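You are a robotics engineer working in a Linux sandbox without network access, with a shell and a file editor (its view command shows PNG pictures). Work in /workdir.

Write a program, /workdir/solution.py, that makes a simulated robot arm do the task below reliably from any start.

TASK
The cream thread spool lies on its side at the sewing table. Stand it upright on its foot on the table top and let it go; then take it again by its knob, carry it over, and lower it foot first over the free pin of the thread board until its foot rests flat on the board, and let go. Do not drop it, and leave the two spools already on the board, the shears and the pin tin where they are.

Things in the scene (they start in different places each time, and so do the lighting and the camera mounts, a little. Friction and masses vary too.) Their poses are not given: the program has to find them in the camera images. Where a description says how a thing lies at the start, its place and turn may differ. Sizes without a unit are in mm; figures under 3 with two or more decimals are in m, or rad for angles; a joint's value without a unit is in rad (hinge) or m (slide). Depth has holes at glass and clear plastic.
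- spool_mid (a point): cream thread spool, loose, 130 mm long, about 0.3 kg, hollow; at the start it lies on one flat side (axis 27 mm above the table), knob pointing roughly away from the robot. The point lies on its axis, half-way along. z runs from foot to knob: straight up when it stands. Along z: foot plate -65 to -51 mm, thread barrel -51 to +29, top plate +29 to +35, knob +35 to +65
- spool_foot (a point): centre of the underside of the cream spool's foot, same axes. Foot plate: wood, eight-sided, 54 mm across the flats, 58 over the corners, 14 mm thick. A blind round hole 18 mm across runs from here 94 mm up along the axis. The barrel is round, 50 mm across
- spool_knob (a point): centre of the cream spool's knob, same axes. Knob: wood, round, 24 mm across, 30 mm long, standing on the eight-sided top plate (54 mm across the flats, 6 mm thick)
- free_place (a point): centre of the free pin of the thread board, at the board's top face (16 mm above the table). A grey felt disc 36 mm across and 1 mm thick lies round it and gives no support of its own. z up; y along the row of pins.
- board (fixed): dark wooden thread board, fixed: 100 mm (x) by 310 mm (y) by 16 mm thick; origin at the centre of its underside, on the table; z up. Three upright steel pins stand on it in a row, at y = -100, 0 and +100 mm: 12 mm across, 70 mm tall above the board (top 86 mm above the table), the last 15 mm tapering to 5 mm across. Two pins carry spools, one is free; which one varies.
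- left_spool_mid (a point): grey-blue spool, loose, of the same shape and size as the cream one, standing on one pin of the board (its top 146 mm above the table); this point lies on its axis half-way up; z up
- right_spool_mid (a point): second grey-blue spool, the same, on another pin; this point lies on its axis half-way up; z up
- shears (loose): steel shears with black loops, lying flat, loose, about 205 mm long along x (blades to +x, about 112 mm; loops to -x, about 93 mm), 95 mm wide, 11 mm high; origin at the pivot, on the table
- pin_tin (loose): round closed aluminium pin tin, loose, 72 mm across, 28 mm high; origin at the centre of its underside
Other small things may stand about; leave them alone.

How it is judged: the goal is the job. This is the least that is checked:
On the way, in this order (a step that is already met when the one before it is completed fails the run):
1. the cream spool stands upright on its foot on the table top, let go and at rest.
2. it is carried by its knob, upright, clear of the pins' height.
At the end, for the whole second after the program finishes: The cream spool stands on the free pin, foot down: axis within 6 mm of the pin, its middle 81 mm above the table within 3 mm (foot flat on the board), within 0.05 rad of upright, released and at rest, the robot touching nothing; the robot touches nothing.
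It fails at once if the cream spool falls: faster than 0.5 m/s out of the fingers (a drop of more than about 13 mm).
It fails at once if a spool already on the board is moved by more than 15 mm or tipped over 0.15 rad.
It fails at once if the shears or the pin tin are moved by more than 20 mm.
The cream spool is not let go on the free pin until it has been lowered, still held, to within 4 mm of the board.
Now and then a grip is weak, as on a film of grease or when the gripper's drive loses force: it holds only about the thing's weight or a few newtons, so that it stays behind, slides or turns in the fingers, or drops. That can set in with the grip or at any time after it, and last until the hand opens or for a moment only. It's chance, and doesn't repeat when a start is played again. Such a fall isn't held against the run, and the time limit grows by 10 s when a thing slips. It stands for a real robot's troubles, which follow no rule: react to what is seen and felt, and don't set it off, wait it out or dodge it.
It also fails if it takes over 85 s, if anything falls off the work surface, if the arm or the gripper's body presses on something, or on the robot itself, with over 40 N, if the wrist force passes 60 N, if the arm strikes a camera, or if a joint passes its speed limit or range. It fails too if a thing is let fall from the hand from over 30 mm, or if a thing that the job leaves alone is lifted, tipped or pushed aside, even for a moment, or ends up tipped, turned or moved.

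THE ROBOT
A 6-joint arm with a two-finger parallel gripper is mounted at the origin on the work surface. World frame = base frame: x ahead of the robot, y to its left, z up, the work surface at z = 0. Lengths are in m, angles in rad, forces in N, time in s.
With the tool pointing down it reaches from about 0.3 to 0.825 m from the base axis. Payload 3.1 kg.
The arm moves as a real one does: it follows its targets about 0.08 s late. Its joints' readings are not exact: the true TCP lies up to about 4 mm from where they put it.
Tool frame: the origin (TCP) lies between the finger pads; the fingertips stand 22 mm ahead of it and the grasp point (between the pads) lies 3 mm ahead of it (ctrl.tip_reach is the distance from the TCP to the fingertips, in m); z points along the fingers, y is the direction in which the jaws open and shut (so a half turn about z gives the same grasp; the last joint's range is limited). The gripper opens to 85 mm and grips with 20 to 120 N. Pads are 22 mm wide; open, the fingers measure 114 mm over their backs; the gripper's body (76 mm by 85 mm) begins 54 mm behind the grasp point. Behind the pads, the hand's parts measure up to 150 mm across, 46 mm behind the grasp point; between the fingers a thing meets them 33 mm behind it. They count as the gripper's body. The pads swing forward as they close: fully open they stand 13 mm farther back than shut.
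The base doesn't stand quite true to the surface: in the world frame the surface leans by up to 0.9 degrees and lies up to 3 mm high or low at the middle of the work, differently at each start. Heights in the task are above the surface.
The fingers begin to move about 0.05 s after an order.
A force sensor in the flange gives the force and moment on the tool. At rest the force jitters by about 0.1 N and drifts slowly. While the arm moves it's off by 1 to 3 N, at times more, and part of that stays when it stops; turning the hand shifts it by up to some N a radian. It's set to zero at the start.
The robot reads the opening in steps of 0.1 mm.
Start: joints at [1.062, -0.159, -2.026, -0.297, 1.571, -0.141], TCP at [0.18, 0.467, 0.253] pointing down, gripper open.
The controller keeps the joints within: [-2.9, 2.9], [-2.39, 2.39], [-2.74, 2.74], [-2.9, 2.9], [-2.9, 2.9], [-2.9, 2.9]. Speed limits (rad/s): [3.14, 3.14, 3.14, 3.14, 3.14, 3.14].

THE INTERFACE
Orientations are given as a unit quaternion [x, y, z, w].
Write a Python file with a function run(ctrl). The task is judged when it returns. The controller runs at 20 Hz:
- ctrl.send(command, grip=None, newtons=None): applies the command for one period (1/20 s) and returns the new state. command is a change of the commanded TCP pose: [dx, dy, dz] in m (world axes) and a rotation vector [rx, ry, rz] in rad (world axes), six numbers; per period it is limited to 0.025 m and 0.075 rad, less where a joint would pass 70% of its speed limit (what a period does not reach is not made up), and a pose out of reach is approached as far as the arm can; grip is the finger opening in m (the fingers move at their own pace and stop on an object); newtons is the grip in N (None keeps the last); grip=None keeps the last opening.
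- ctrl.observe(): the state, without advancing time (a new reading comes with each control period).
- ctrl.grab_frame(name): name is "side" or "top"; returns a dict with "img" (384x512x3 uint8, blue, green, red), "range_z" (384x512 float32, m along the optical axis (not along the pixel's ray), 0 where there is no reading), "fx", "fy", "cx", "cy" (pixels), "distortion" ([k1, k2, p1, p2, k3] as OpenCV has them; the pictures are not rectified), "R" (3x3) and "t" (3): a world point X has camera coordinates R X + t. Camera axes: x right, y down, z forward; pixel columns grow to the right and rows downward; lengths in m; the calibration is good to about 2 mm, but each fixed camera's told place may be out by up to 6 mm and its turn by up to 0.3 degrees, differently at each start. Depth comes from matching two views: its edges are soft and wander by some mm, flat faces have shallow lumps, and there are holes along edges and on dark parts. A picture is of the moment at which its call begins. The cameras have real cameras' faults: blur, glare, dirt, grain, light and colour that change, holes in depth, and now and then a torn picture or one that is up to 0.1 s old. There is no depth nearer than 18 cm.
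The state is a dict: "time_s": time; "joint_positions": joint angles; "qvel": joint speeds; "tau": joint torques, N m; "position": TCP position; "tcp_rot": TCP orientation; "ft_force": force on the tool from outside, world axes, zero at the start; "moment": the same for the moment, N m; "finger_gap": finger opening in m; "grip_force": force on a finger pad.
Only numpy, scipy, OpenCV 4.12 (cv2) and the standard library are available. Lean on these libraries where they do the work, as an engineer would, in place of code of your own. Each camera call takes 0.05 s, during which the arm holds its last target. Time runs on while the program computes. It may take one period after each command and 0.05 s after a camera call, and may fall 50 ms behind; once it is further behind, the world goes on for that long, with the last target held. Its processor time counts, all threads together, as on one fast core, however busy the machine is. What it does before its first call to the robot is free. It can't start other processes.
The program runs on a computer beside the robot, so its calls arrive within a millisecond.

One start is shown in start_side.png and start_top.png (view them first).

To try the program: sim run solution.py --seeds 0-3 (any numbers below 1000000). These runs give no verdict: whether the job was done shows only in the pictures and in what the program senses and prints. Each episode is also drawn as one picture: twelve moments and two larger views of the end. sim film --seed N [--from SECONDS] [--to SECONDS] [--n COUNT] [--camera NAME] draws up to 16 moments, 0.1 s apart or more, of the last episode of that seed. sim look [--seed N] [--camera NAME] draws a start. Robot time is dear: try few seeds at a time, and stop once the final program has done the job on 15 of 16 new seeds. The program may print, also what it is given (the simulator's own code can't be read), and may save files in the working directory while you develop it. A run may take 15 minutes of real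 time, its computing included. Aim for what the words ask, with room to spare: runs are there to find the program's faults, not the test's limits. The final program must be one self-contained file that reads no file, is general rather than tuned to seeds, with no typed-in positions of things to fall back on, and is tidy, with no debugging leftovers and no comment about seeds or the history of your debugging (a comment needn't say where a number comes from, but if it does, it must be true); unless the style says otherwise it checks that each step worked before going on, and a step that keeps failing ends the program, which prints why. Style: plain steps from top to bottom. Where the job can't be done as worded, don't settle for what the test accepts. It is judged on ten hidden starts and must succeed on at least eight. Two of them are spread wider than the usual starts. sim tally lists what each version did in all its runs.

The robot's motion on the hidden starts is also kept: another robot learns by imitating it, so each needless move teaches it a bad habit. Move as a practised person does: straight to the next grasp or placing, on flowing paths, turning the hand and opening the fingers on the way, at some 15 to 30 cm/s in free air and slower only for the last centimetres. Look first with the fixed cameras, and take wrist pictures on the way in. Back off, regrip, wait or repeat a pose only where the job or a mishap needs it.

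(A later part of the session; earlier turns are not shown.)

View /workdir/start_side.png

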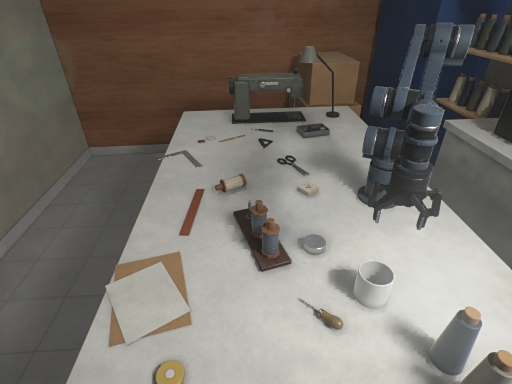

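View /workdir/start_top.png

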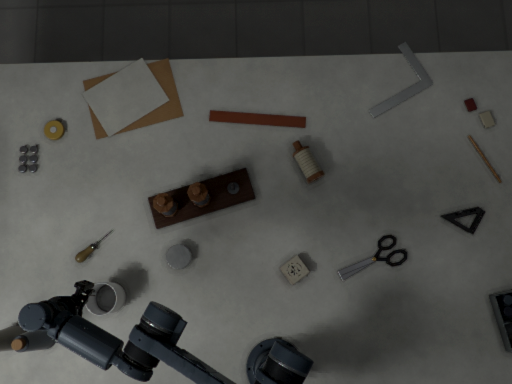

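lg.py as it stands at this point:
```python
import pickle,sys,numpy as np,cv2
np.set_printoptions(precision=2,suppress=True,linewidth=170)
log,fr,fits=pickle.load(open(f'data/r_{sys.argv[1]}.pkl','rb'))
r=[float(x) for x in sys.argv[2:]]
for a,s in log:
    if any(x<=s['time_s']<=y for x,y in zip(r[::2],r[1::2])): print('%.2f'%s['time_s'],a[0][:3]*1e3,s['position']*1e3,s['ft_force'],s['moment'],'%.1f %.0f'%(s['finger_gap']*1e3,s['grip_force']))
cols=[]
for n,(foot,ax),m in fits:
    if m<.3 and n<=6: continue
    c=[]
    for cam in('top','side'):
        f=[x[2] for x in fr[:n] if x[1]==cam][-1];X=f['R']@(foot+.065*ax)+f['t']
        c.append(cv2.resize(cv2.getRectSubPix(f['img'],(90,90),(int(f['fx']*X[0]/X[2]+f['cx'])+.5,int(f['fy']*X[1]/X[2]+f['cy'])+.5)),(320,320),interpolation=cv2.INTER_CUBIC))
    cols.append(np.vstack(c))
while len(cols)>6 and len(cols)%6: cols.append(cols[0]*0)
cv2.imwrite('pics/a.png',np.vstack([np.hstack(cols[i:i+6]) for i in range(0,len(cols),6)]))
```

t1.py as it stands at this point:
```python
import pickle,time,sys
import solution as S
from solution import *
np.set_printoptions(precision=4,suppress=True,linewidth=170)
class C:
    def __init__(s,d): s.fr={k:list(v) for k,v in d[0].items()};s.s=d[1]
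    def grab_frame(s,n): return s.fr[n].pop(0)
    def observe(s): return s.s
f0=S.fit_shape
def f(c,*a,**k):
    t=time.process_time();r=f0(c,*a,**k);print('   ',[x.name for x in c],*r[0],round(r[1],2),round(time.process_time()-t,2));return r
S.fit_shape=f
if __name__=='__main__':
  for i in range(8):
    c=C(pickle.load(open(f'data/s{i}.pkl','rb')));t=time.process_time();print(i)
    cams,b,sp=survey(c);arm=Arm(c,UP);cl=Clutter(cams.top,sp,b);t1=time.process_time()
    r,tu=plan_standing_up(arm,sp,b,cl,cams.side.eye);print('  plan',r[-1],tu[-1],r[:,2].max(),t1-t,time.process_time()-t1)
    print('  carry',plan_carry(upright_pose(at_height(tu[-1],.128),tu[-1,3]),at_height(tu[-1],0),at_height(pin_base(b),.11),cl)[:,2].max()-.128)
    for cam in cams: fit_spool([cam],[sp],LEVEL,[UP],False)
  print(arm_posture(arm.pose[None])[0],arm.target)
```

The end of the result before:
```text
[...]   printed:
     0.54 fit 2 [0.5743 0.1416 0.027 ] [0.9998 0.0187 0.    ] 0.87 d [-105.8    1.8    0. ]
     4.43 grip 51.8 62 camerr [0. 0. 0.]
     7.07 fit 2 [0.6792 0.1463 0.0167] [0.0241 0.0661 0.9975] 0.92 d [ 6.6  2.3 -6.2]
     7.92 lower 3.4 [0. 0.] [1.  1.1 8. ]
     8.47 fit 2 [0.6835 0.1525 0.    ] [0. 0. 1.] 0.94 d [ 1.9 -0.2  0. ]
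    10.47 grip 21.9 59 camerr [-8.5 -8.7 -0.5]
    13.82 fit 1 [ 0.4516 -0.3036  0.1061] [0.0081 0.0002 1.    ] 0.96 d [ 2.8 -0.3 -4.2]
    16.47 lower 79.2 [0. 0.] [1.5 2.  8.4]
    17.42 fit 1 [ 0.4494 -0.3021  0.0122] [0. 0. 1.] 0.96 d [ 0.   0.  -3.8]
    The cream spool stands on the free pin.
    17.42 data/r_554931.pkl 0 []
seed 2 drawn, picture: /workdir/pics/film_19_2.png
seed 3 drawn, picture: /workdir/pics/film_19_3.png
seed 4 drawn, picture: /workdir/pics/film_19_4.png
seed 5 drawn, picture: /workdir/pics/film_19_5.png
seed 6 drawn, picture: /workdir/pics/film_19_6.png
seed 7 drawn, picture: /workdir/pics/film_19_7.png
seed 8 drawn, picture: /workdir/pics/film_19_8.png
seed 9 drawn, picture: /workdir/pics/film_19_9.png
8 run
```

```bash
cd /workdir; python3 lg.py 909903; cp pics/a.png pics/b.png; python3 lg.py 554931; python3 -c "
import cv2,numpy as np;cv2.imwrite('pics/a.png',np.vstack([cv2.imread('pics/b.png'),cv2.imread('pics/a.png')]))"; sim tally
```

View /workdir/pics/a.png

```text
version 1, cap.py: 8 runs, on seeds 0-7; peak wrist force 1 N, highest fall 0 mm, largest shift of a thing to be left alone 0 mm
version 2, probe.py: 1 runs, on seeds 0; peak wrist force 2 N, highest fall 0 mm, largest shift of a thing to be left alone 0 mm
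version 3, dev.py: 2 runs, on seeds 0-1; peak wrist force 7 N, highest fall 0 mm, largest shift of a thing to be left alone 0 mm
version 4, dev.py: 8 runs, on seeds 2-9; peak wrist force 7 N, highest fall 0 mm, largest shift of a thing to be left alone 0 mm
The program as it stands hasn't run.
```

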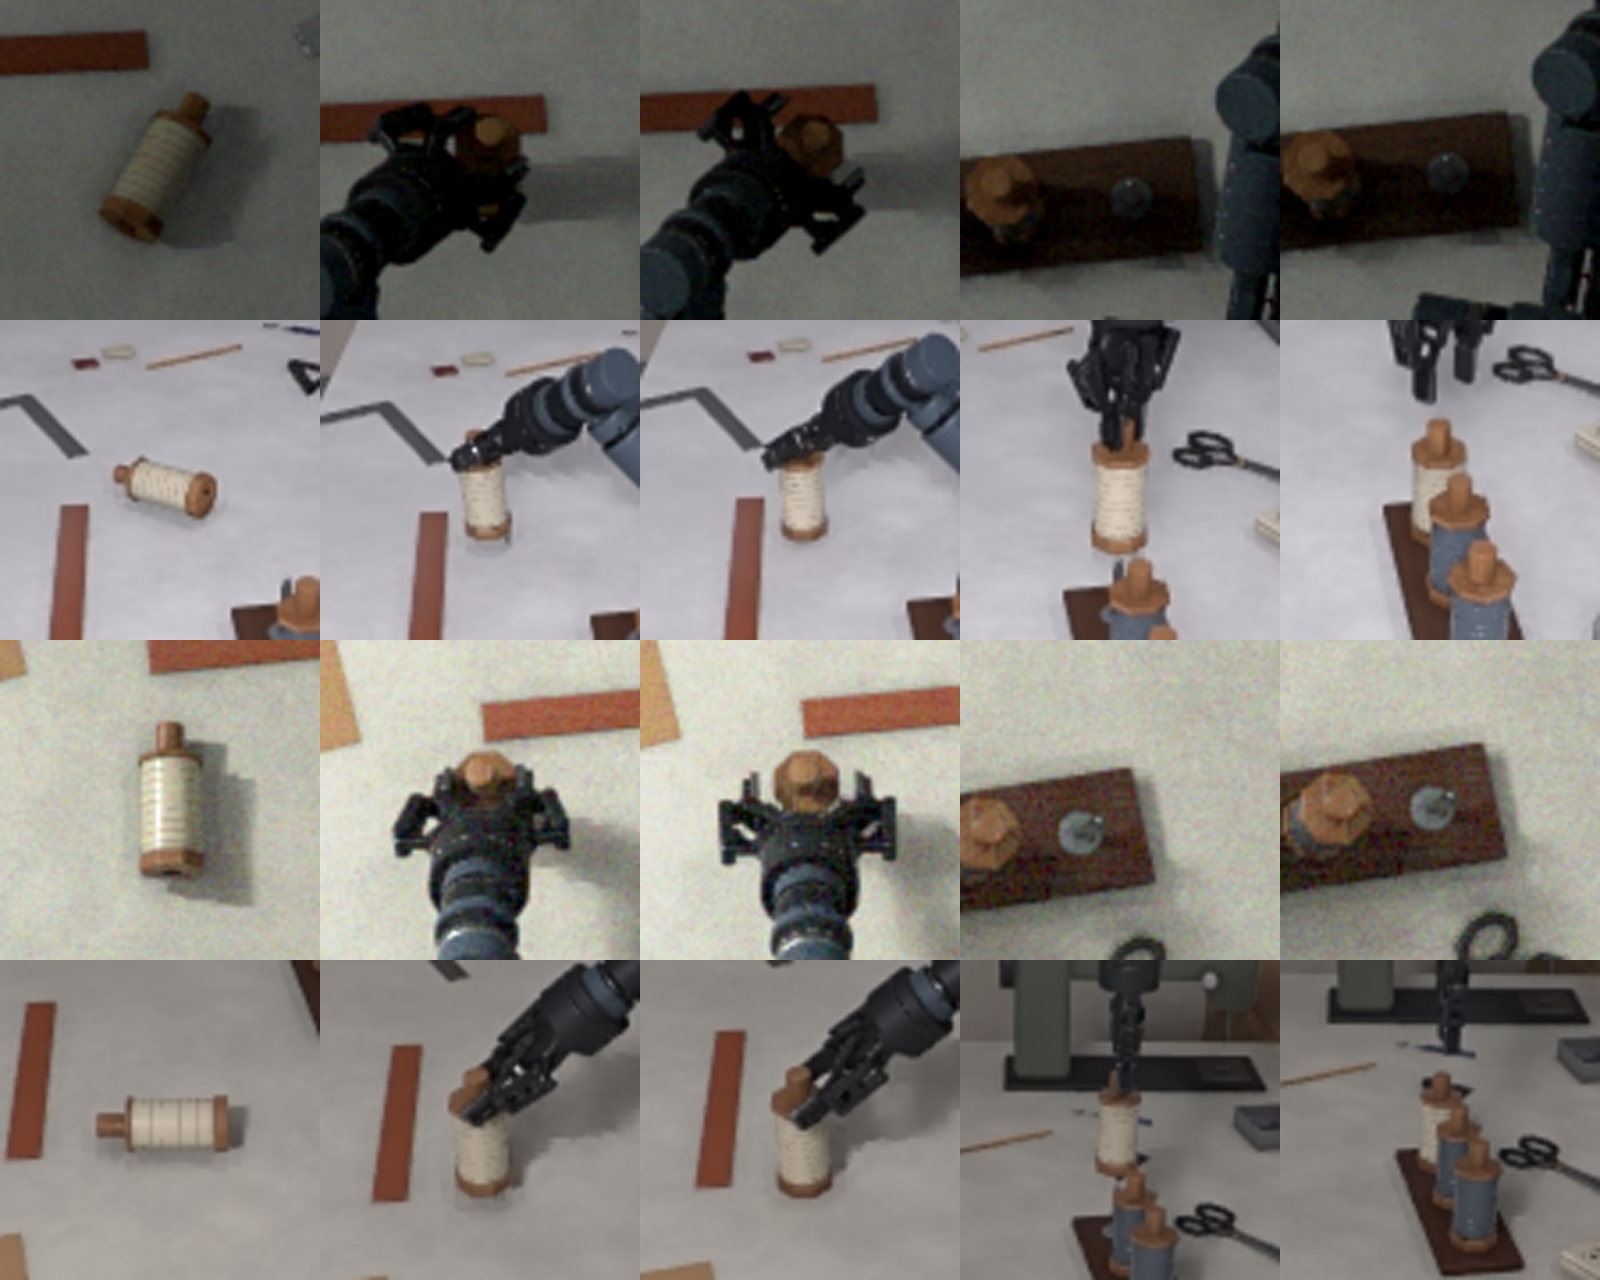

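```bash
cd /workdir; cat > t3.py <<'E'
from t1 import *
S.fit_shape=f0
ids=[345914,12458,909903,952859,39173,298419,450493,613393,830460,554931]
est=[(-3.4,2.7),(-1.8,-3.8),(-10.5,-1.2),(-4.1,4.2),(1.5,1.6),(.3,.7),(-1.7,4.3),(-3.6,1.9),(-1.1,6.9),(-8.5,-8.7)]
ims=[]
for k,n in enumerate(ids):
    log,fr,fits=pickle.load(open(f'data/r_{n}.pkl','rb'))
    c=C(({m:[f for _,nm,f in fr if nm==m] for m in('top','side')},log[0][1]))
    cams,b,sp=survey(c);arm=Arm(c,unit(cams.top.table_normal+cams.side.table_normal))
    gi=[i for i,(a,s) in enumerate(log) if s['grip_force']>30][0]
    plate=sp.foot+.097*sp.axis
    print(k,'tcp-plate at grip',[np.round((arm.from_base(log[gi+j][1]['position'])-plate)*1e3,1) for j in(-4,1)],'F',np.round(log[gi+1][1]['ft_force']-log[gi-4][1]['ft_force'],1),np.round(log[gi-4][1]['ft_force']-log[gi-16][1]['ft_force'],1))
    col=[]
    for cam,idx in((cams.top,10),(cams.side,13),(cams.side,16)):
        i,nm,f=fr[idx];assert nm==cam.name;arm.state=log[i-1][1];p=arm.position();R=(arm.to_base.inv()*Rotation.from_quat(arm.state['tcp_rot'])).as_matrix()
        u=cam.project(p)[0];Z=7
        im=cv2.warpAffine(cv2.convertScaleAbs(f['img'],alpha=170/np.median(f['img'])),np.array([[Z,0,190-Z*u[0]],[0,Z,190-Z*u[1]]]),(380,320),flags=cv2.INTER_CUBIC)
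        P=lambda x:np.int32((cam.project(x)-u)*Z+190)
        g=arm.gap()/2;tip=.022-.013*(g/.0425)**2.5
        for s in(-1,1):
            box=np.array(list(product((-.011,.011),(s*g,s*(g+.012)),(tip,tip-.0375))))@R.T+p
            cv2.polylines(im,[cv2.convexHull(P(box))],True,(0,255,0),1)
        cv2.polylines(im,[P([p,p-.12*R[:,2]])],False,(0,0,255),1)
        cv2.putText(im,f'{k} {est[k]}',(5,310),0,.6,(255,0,0),2);col.append(im)
    ims.append(np.vstack(col))
cv2.imwrite('pics/a.png',np.vstack([np.hstack(ims[:5]),np.hstack(ims[5:])]))
E
python3 t3.py
```

View /workdir/pics/a.png

```text
0 tcp-plate at grip [array([-1.9, -2.6,  2.2]), array([0.9, 1.5, 2.7])] F [-1.2 -1.3  1.6] [-3.5 -0.1 -2.5]
1 tcp-plate at grip [array([ 3.8, -5.5,  4.6]), array([ 1.9, -1.1,  4.1])] F [ 0.2 -0.7 -0.9] [-1.3 -0.4 -2.3]
2 tcp-plate at grip [array([1.1, 3.5, 2. ]), array([1.7, 3.1, 2.5])] F [-1.2 -0.4  6.4] [-0.1  0.4 -0.8]
3 tcp-plate at grip [array([-0.3,  0.3,  2.1]), array([0.5, 0.5, 2.3])] F [-0.6  0.1  0.1] [ 1.  -3.5  1.5]
4 tcp-plate at grip [array([-0. , -0.5,  2.2]), array([0.4, 0.1, 2.3])] F [-0.4  0.4  0.2] [-0.5 -0.9  0.8]
5 tcp-plate at grip [array([1.2, 2.7, 1.7]), array([1.2, 1.6, 2.2])] F [-0.1 -1.4 -2.2] [-0.5  0.   0.7]
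6 tcp-plate at grip [array([1.6, 5.1, 2. ]), array([2.2, 4.7, 2.3])] F [-1.  -0.8 -0.5] [-0.8 -0.7  0.4]
7 tcp-plate at grip [array([ 0.1, -0.5,  2.4]), array([0.2, 1.6, 2.5])] F [-0.7 -0.6 -0.1] [-0.8  0.1 -0.4]
8 tcp-plate at grip [array([0.6, 2.6, 1.8]), array([1.2, 2.8, 2.2])] F [-0.2 -0.5 -0.5] [ 0.7 -0.2  0.5]
9 tcp-plate at grip [array([-0. ,  1.1,  2.1]), array([0.5, 0.6, 2.6])] F [-0.7  0.9  2.1] [-0.7 -0.1 -0.5]
```

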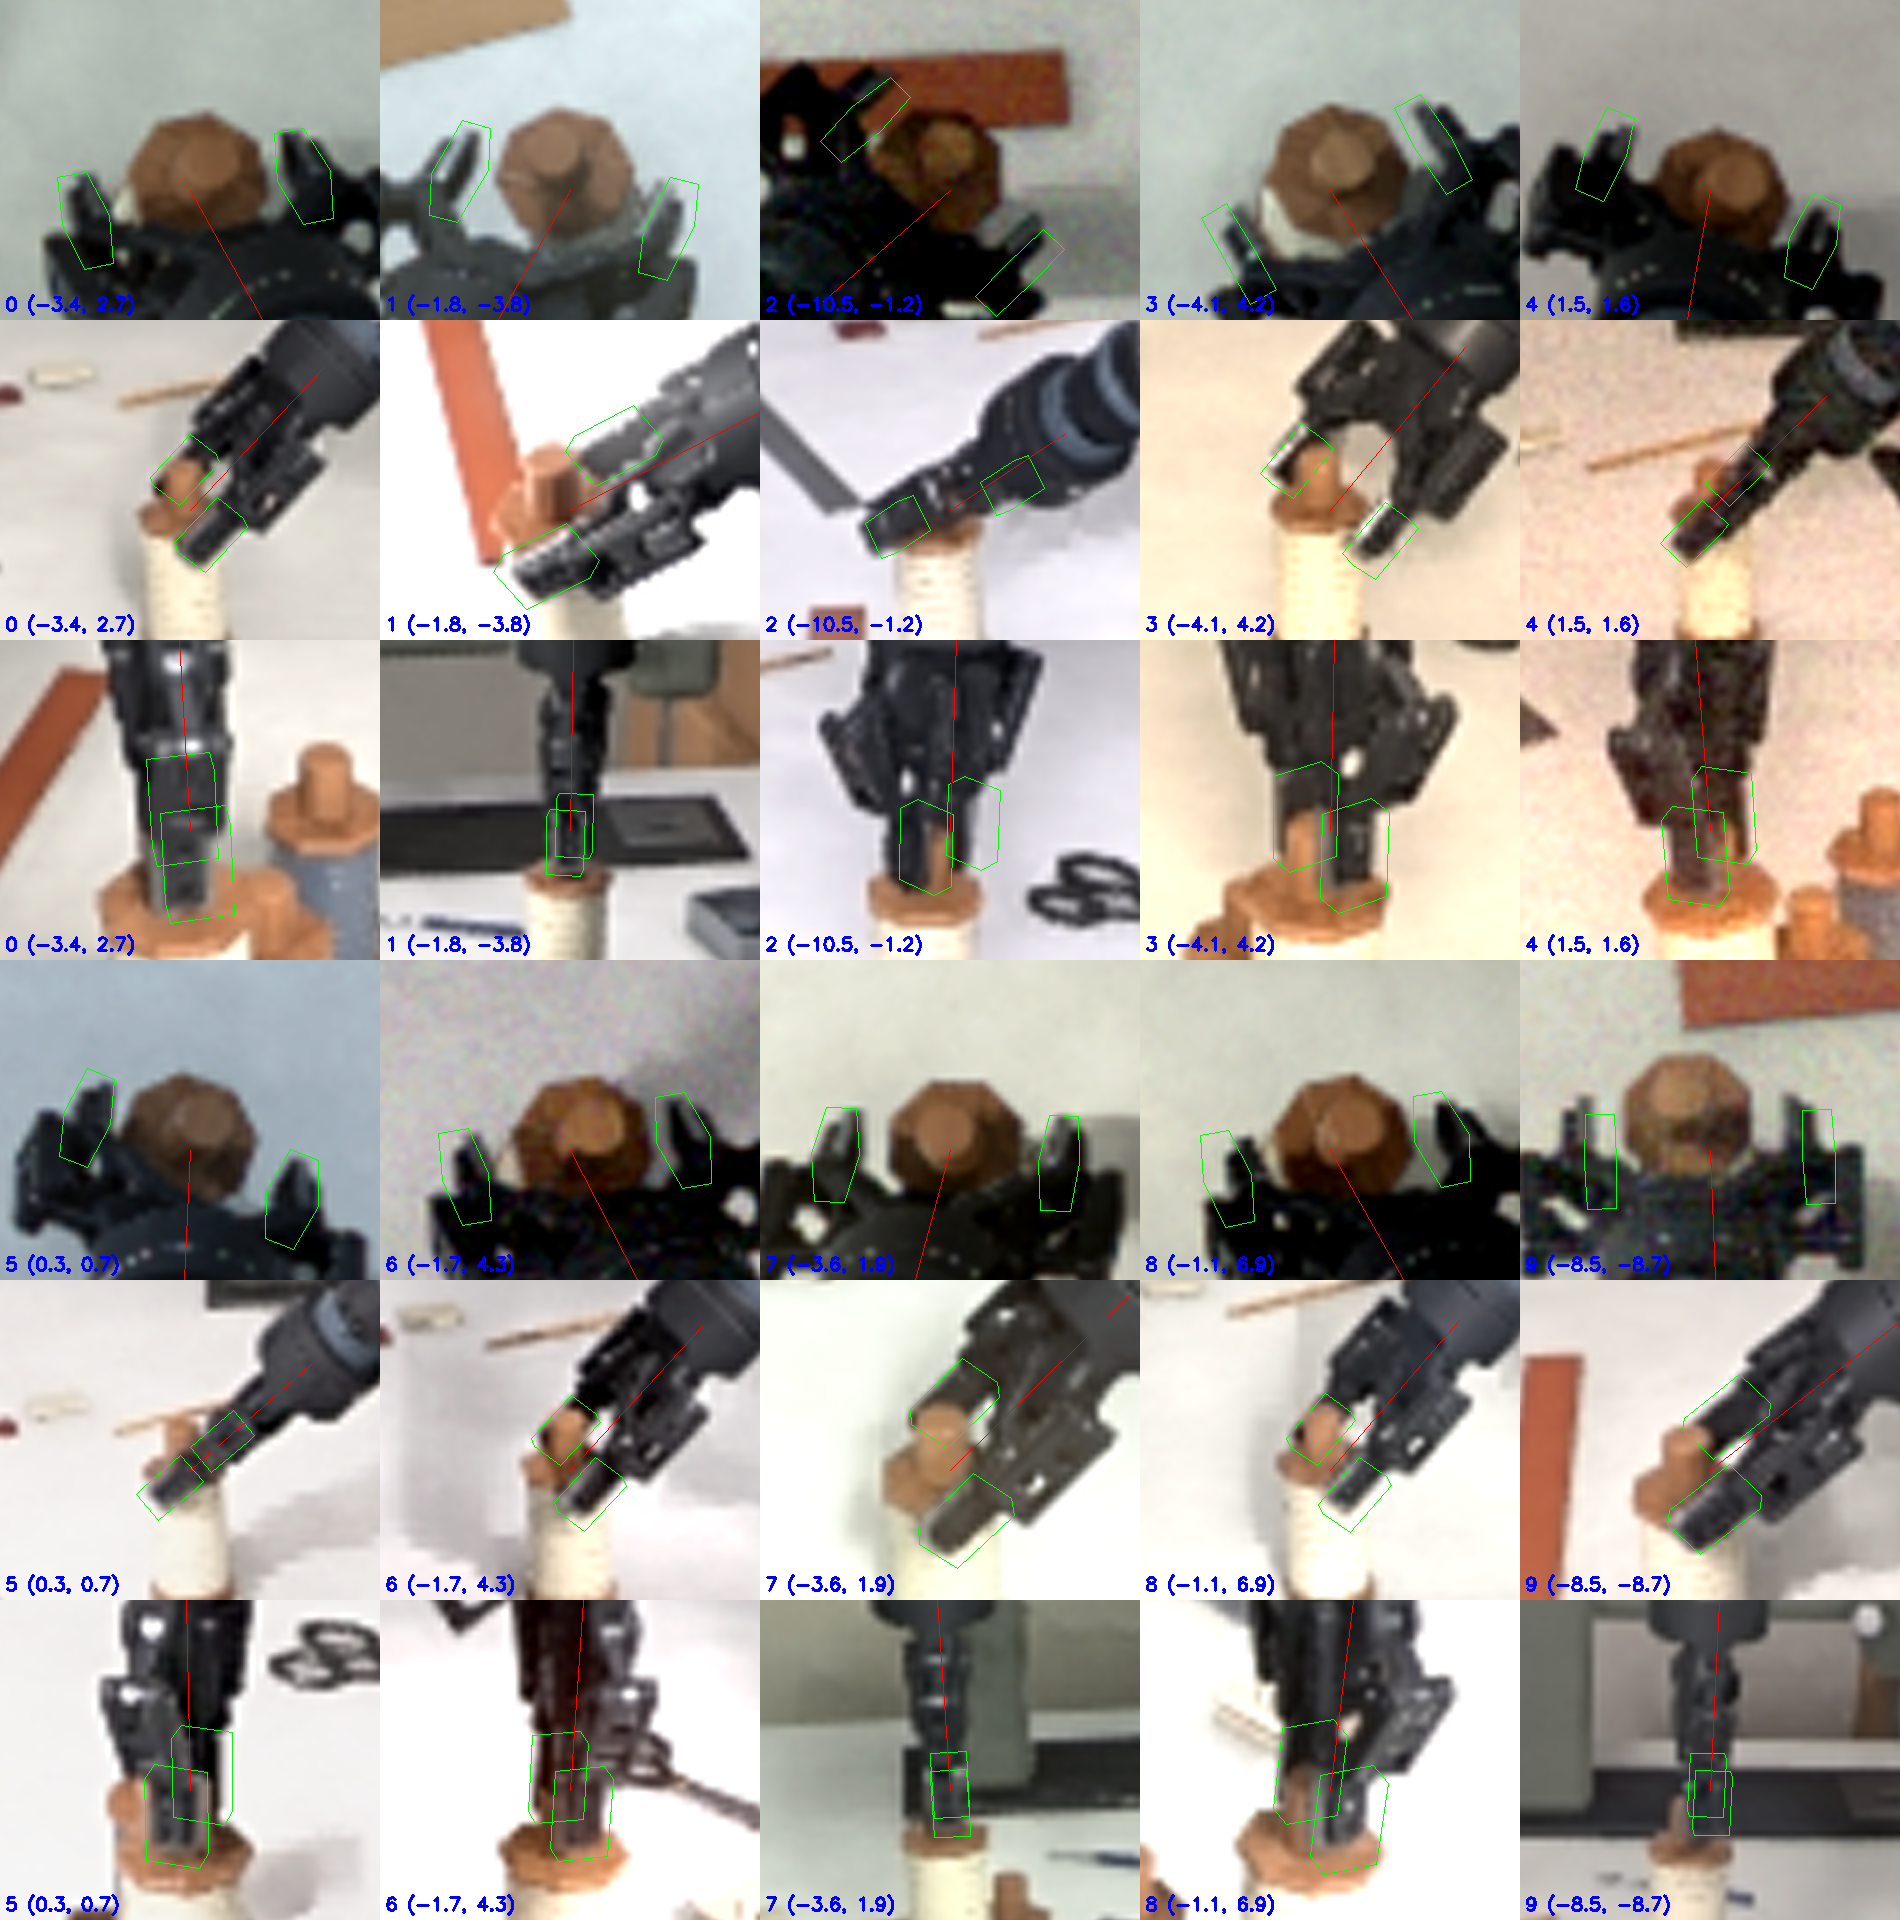

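```bash
cd /workdir; cat > t4.py <<'E'
from t1 import *
ids=[345914,12458,909903,952859,39173,298419,450493,613393,830460,554931]
D=[]
for n in ids:
    log,fr,fits=pickle.load(open(f'data/r_{n}.pkl','rb'))
    arm=Arm(C(({},log[0][1])),UP);p=arm.target.copy();R=arm.target_rotation;rows=[]
    for a,s in log:
        p=p+a[0][:3];R=Rotation.from_rotvec(a[0][3:])*R
        q=arm_posture(np.r_[p,(R*Rotation.from_euler('x',np.pi)).as_euler('ZXY')][None])[0][0]
        rows.append(np.r_[s['time_s'],q,s['joint_positions'],p,s['tau'][0]])
    D.append(np.array(rows))
pickle.dump(D,open('data/q.pkl','wb'))
np.set_printoptions(precision=1)
d=D[6]
for i in range(1,96): print('%.2f'%d[i,0],'v1 %.2f'%((d[i,1]-d[i-1,1])*20),(d[i,7:11]-d[i,1:5])*1e3,'z %.0f tau %.1f'%(d[i,15]*1e3,d[i,16]))
E
python3 t4.py
```

```text
0.87 v1 -0.10 [12.6  9.5 -7.  -4.2] z 253 tau -5.6
0.92 v1 -0.17 [15.8 14.3 -3.1 -6.4] z 252 tau -5.1
0.97 v1 -0.24 [ 19.8  17.5   2.9 -10.2] z 251 tau -5.6
1.02 v1 -0.32 [ 24.   19.    9.6 -15. ] z 250 tau -5.6
1.07 v1 -0.39 [ 28.5  20.   13.  -19.1] z 248 tau -5.8
1.12 v1 -0.47 [ 33.4  21.7  14.5 -22.3] z 246 tau -5.8
1.17 v1 -0.52 [ 37.2  22.2  14.9 -24.4] z 244 tau -5.4
1.22 v1 -0.53 [ 38.9  21.2  14.3 -24.9] z 241 tau -4.9
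1.27 v1 -0.55 [ 39.8  19.7  13.3 -24.7] z 239 tau -4.7
1.32 v1 -0.56 [ 40.4  18.   12.2 -24.1] z 237 tau -4.7
1.37 v1 -0.57 [ 41.   16.2  11.1 -23.4] z 235 tau -4.7
1.42 v1 -0.58 [ 41.7  14.3  10.1 -22.5] z 232 tau -4.7
1.47 v1 -0.58 [ 42.3  12.4   9.  -21.6] z 230 tau -4.6
1.52 v1 -0.59 [ 42.8  10.4   7.9 -20.5] z 228 tau -4.6
1.57 v1 -0.60 [ 43.3   8.4   6.8 -19.5] z 226 tau -4.7
1.62 v1 -0.60 [ 43.8   6.4   5.6 -18.3] z 223 tau -4.7
1.67 v1 -0.61 [ 44.1   4.3   4.5 -17.2] z 221 tau -4.6
1.72 v1 -0.61 [ 44.4   2.2   3.4 -15.9] z 219 tau -4.6
1.77 v1 -0.62 [ 44.6  -0.    2.2 -14.6] z 217 tau -4.6
1.82 v1 -0.62 [ 44.8  -3.7   0.8 -13.2] z 214 tau -4.5
1.87 v1 -0.62 [ 44.8  -8.5  -0.8 -12.3] z 212 tau -4.7
1.92 v1 -0.62 [ 44.8 -11.9  -3.8 -11.2] z 210 tau -4.6
1.97 v1 -0.61 [ 44.7 -14.5  -7.5  -9.7] z 208 tau -4.6
2.02 v1 -0.61 [ 44.6 -16.9 -11.8  -8.5] z 205 tau -4.6
2.07 v1 -0.61 [ 44.3 -18.9 -14.6  -7.1] z 203 tau -4.5
2.12 v1 -0.60 [ 44.  -21.  -16.1  -6.4] z 201 tau -4.7
2.17 v1 -0.59 [ 43.6 -23.2 -17.5  -5.6] z 198 tau -4.6
2.22 v1 -0.59 [ 43.1 -25.1 -18.9  -4.7] z 196 tau -4.6
2.27 v1 -0.58 [ 42.6 -27.  -20.4  -4.1] z 194 tau -4.5
2.32 v1 -0.57 [ 42.  -28.8 -21.9  -3.5] z 191 tau -4.5
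2.37 v1 -0.56 [ 41.4 -30.6 -23.5  -3. ] z 189 tau -4.5
2.42 v1 -0.55 [ 40.7 -32.2 -25.1  -2.8] z 187 tau -4.6
2.47 v1 -0.54 [ 40.  -33.7 -26.8  -2.6] z 184 tau -4.6
2.52 v1 -0.53 [ 39.3 -35.2 -28.4  -2.5] z 182 tau -4.5
2.57 v1 -0.52 [ 38.5 -36.6 -30.2  -2.7] z 180 tau -4.6
2.62 v1 -0.51 [ 37.7 -37.9 -31.9  -2.9] z 177 tau -4.6
2.67 v1 -0.50 [ 37.  -39.  -33.7  -3.2] z 175 tau -4.5
2.72 v1 -0.49 [ 36.2 -40.1 -35.5  -3.6] z 172 tau -4.5
2.77 v1 -0.47 [ 35.4 -41.1 -37.3  -4.2] z 170 tau -4.5
2.82 v1 -0.46 [ 34.6 -42.1 -39.1  -4.9] z 168 tau -4.4
2.87 v1 -0.45 [ 33.8 -42.9 -40.9  -5.6] z 165 tau -4.5
2.92 v1 -0.44 [ 33.  -43.7 -42.8  -6.4] z 163 tau -4.5
2.97 v1 -0.43 [ 32.2 -44.4 -44.6  -7.2] z 160 tau -4.5
3.02 v1 -0.42 [ 31.4 -45.1 -46.5  -8.1] z 158 tau -4.5
3.07 v1 -0.41 [ 30.7 -45.7 -48.4  -9. ] z 155 tau -4.5
3.12 v1 -0.40 [ 29.9 -46.4 -50.4 -10.2] z 153 tau -4.4
3.17 v1 -0.38 [ 29.1 -47.4 -52.7 -11.7] z 150 tau -4.5
3.22 v1 -0.37 [ 28.2 -48.5 -55.3 -13.6] z 147 tau -4.4
3.27 v1 -0.36 [ 27.4 -49.7 -58.  -15.6] z 144 tau -4.4
3.32 v1 -0.35 [ 26.5 -50.9 -60.8 -17.7] z 141 tau -4.4
3.37 v1 -0.34 [ 25.7 -52.2 -63.9 -20. ] z 138 tau -4.4
3.42 v1 -0.33 [ 24.9 -53.7 -67.1 -22.5] z 135 tau -4.4
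3.47 v1 -0.32 [ 24.1 -55.3 -70.6 -25.1] z 132 tau -4.4
3.52 v1 -0.30 [ 23.3 -57.2 -74.3 -28. ] z 128 tau -4.3
3.57 v1 -0.29 [ 22.5 -59.4 -78.4 -31. ] z 124 tau -4.3
3.62 v1 -0.28 [ 21.6 -62.  -83.  -34.6] z 120 tau -4.3
3.67 v1 -0.26 [ 20.6 -65.3 -88.3 -38.6] z 115 tau -4.2
3.72 v1 -0.25 [ 19.4 -69.4 -94.3 -43.3] z 109 tau -4.1
3.77 v1 -0.21 [ 17.1 -73.3 -98.8 -48.1] z 103 tau -3.8
3.82 v1 -0.13 [ 11.9 -75.3 -97.3 -51.5] z 94 tau -3.7
3.87 v1 0.03 [ -0.7 -66.1 -74.1 -45.4] z 83 tau -3.5
3.92 v1 0.04 [-13.  -53.  -51.7 -32.4] z 72 tau 5.4
3.97 v1 0.03 [-15.  -41.3 -37.5 -19.5] z 63 tau 4.1
4.02 v1 0.02 [-10.5 -31.9 -27.6  -8.6] z 55 tau 3.8
4.07 v1 0.01 [ -5.8 -24.5 -19.6  -1. ] z 48 tau 3.8
4.12 v1 0.01 [ -2.2 -18.8 -13.5   4.2] z 42 tau -0.8
4.17 v1 0.00 [ -2.9 -14.1  -8.6   9.9] z 37 tau 3.4
4.22 v1 0.00 [ -4.9 -10.2  -5.4  13.1] z 34 tau 4.6
4.27 v1 0.00 [-6.5 -7.1 -3.3 11.7] z 31 tau 4.3
4.32 v1 0.00 [-7.9 -4.7 -1.9  9. ] z 29 tau 4.4
4.37 v1 0.00 [-9.1 -2.7 -1.5  5.6] z 29 tau 4.4
4.42 v1 0.00 [-9.9 -1.5 -1.5  3. ] z 29 tau 7.2
4.47 v1 0.00 [-8.4 -1.2 -1.4  1.8] z 29 tau 5.6
4.52 v1 0.00 [-5.5 -1.1 -1.3  1.2] z 29 tau 3.7
4.57 v1 0.00 [-2.9 -1.  -1.4  0.8] z 29 tau 3.7
4.62 v1 0.00 [-0.5 -0.9 -1.4  0.6] z 29 tau 3.8
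4.67 v1 0.00 [ 1.6 -0.7 -1.4  0.4] z 29 tau 3.8
4.72 v1 0.00 [ 3.4 -0.5 -1.1  0.3] z 29 tau 3.8
4.77 v1 0.00 [ 5.  -0.4 -0.7  0.3] z 29 tau 3.8
4.82 v1 0.00 [ 6.3 -0.4 -0.4  0.3] z 29 tau 3.7
4.87 v1 0.00 [ 7.3 -0.3 -0.3  0.3] z 29 tau 3.7
4.92 v1 0.00 [ 8.  -0.2 -0.3  0.3] z 29 tau 3.7
4.97 v1 0.00 [ 8.5 -0.2 -0.3  0.3] z 29 tau 3.3
5.02 v1 0.00 [ 8.3 -0.1 -0.3  0.2] z 29 tau 3.7
5.07 v1 0.00 [ 8.1 -0.1 -0.3 -0.6] z 29 tau 3.7
5.12 v1 0.00 [ 8.2 -0.1 -0.3 -0.7] z 29 tau 3.7
5.17 v1 0.00 [ 8.4 -0.6  0.5 -1.1] z 29 tau 3.7
5.22 v1 0.00 [ 8.4 -0.2  0.3 -0.7] z 29 tau 3.6
5.27 v1 -0.00 [ 8.3  1.1 -0.1 -2.6] z 30 tau 3.6
5.32 v1 -0.00 [ 8.5  6.1 -0.  -5.7] z 33 tau 1.3
5.37 v1 -0.01 [ 9.1 18.3  7.4 -3.4] z 38 tau -2.2
5.42 v1 -0.03 [10.6 38.7 28.7 15.7] z 45 tau -4.5
5.47 v1 -0.06 [12.5 56.5 54.7 43.3] z 52 tau -5.0
5.52 v1 -0.08 [14.  65.8 74.2 63.8] z 59 tau -4.8
5.57 v1 -0.10 [15.3 70.8 88.5 80.7] z 66 tau -4.5
```

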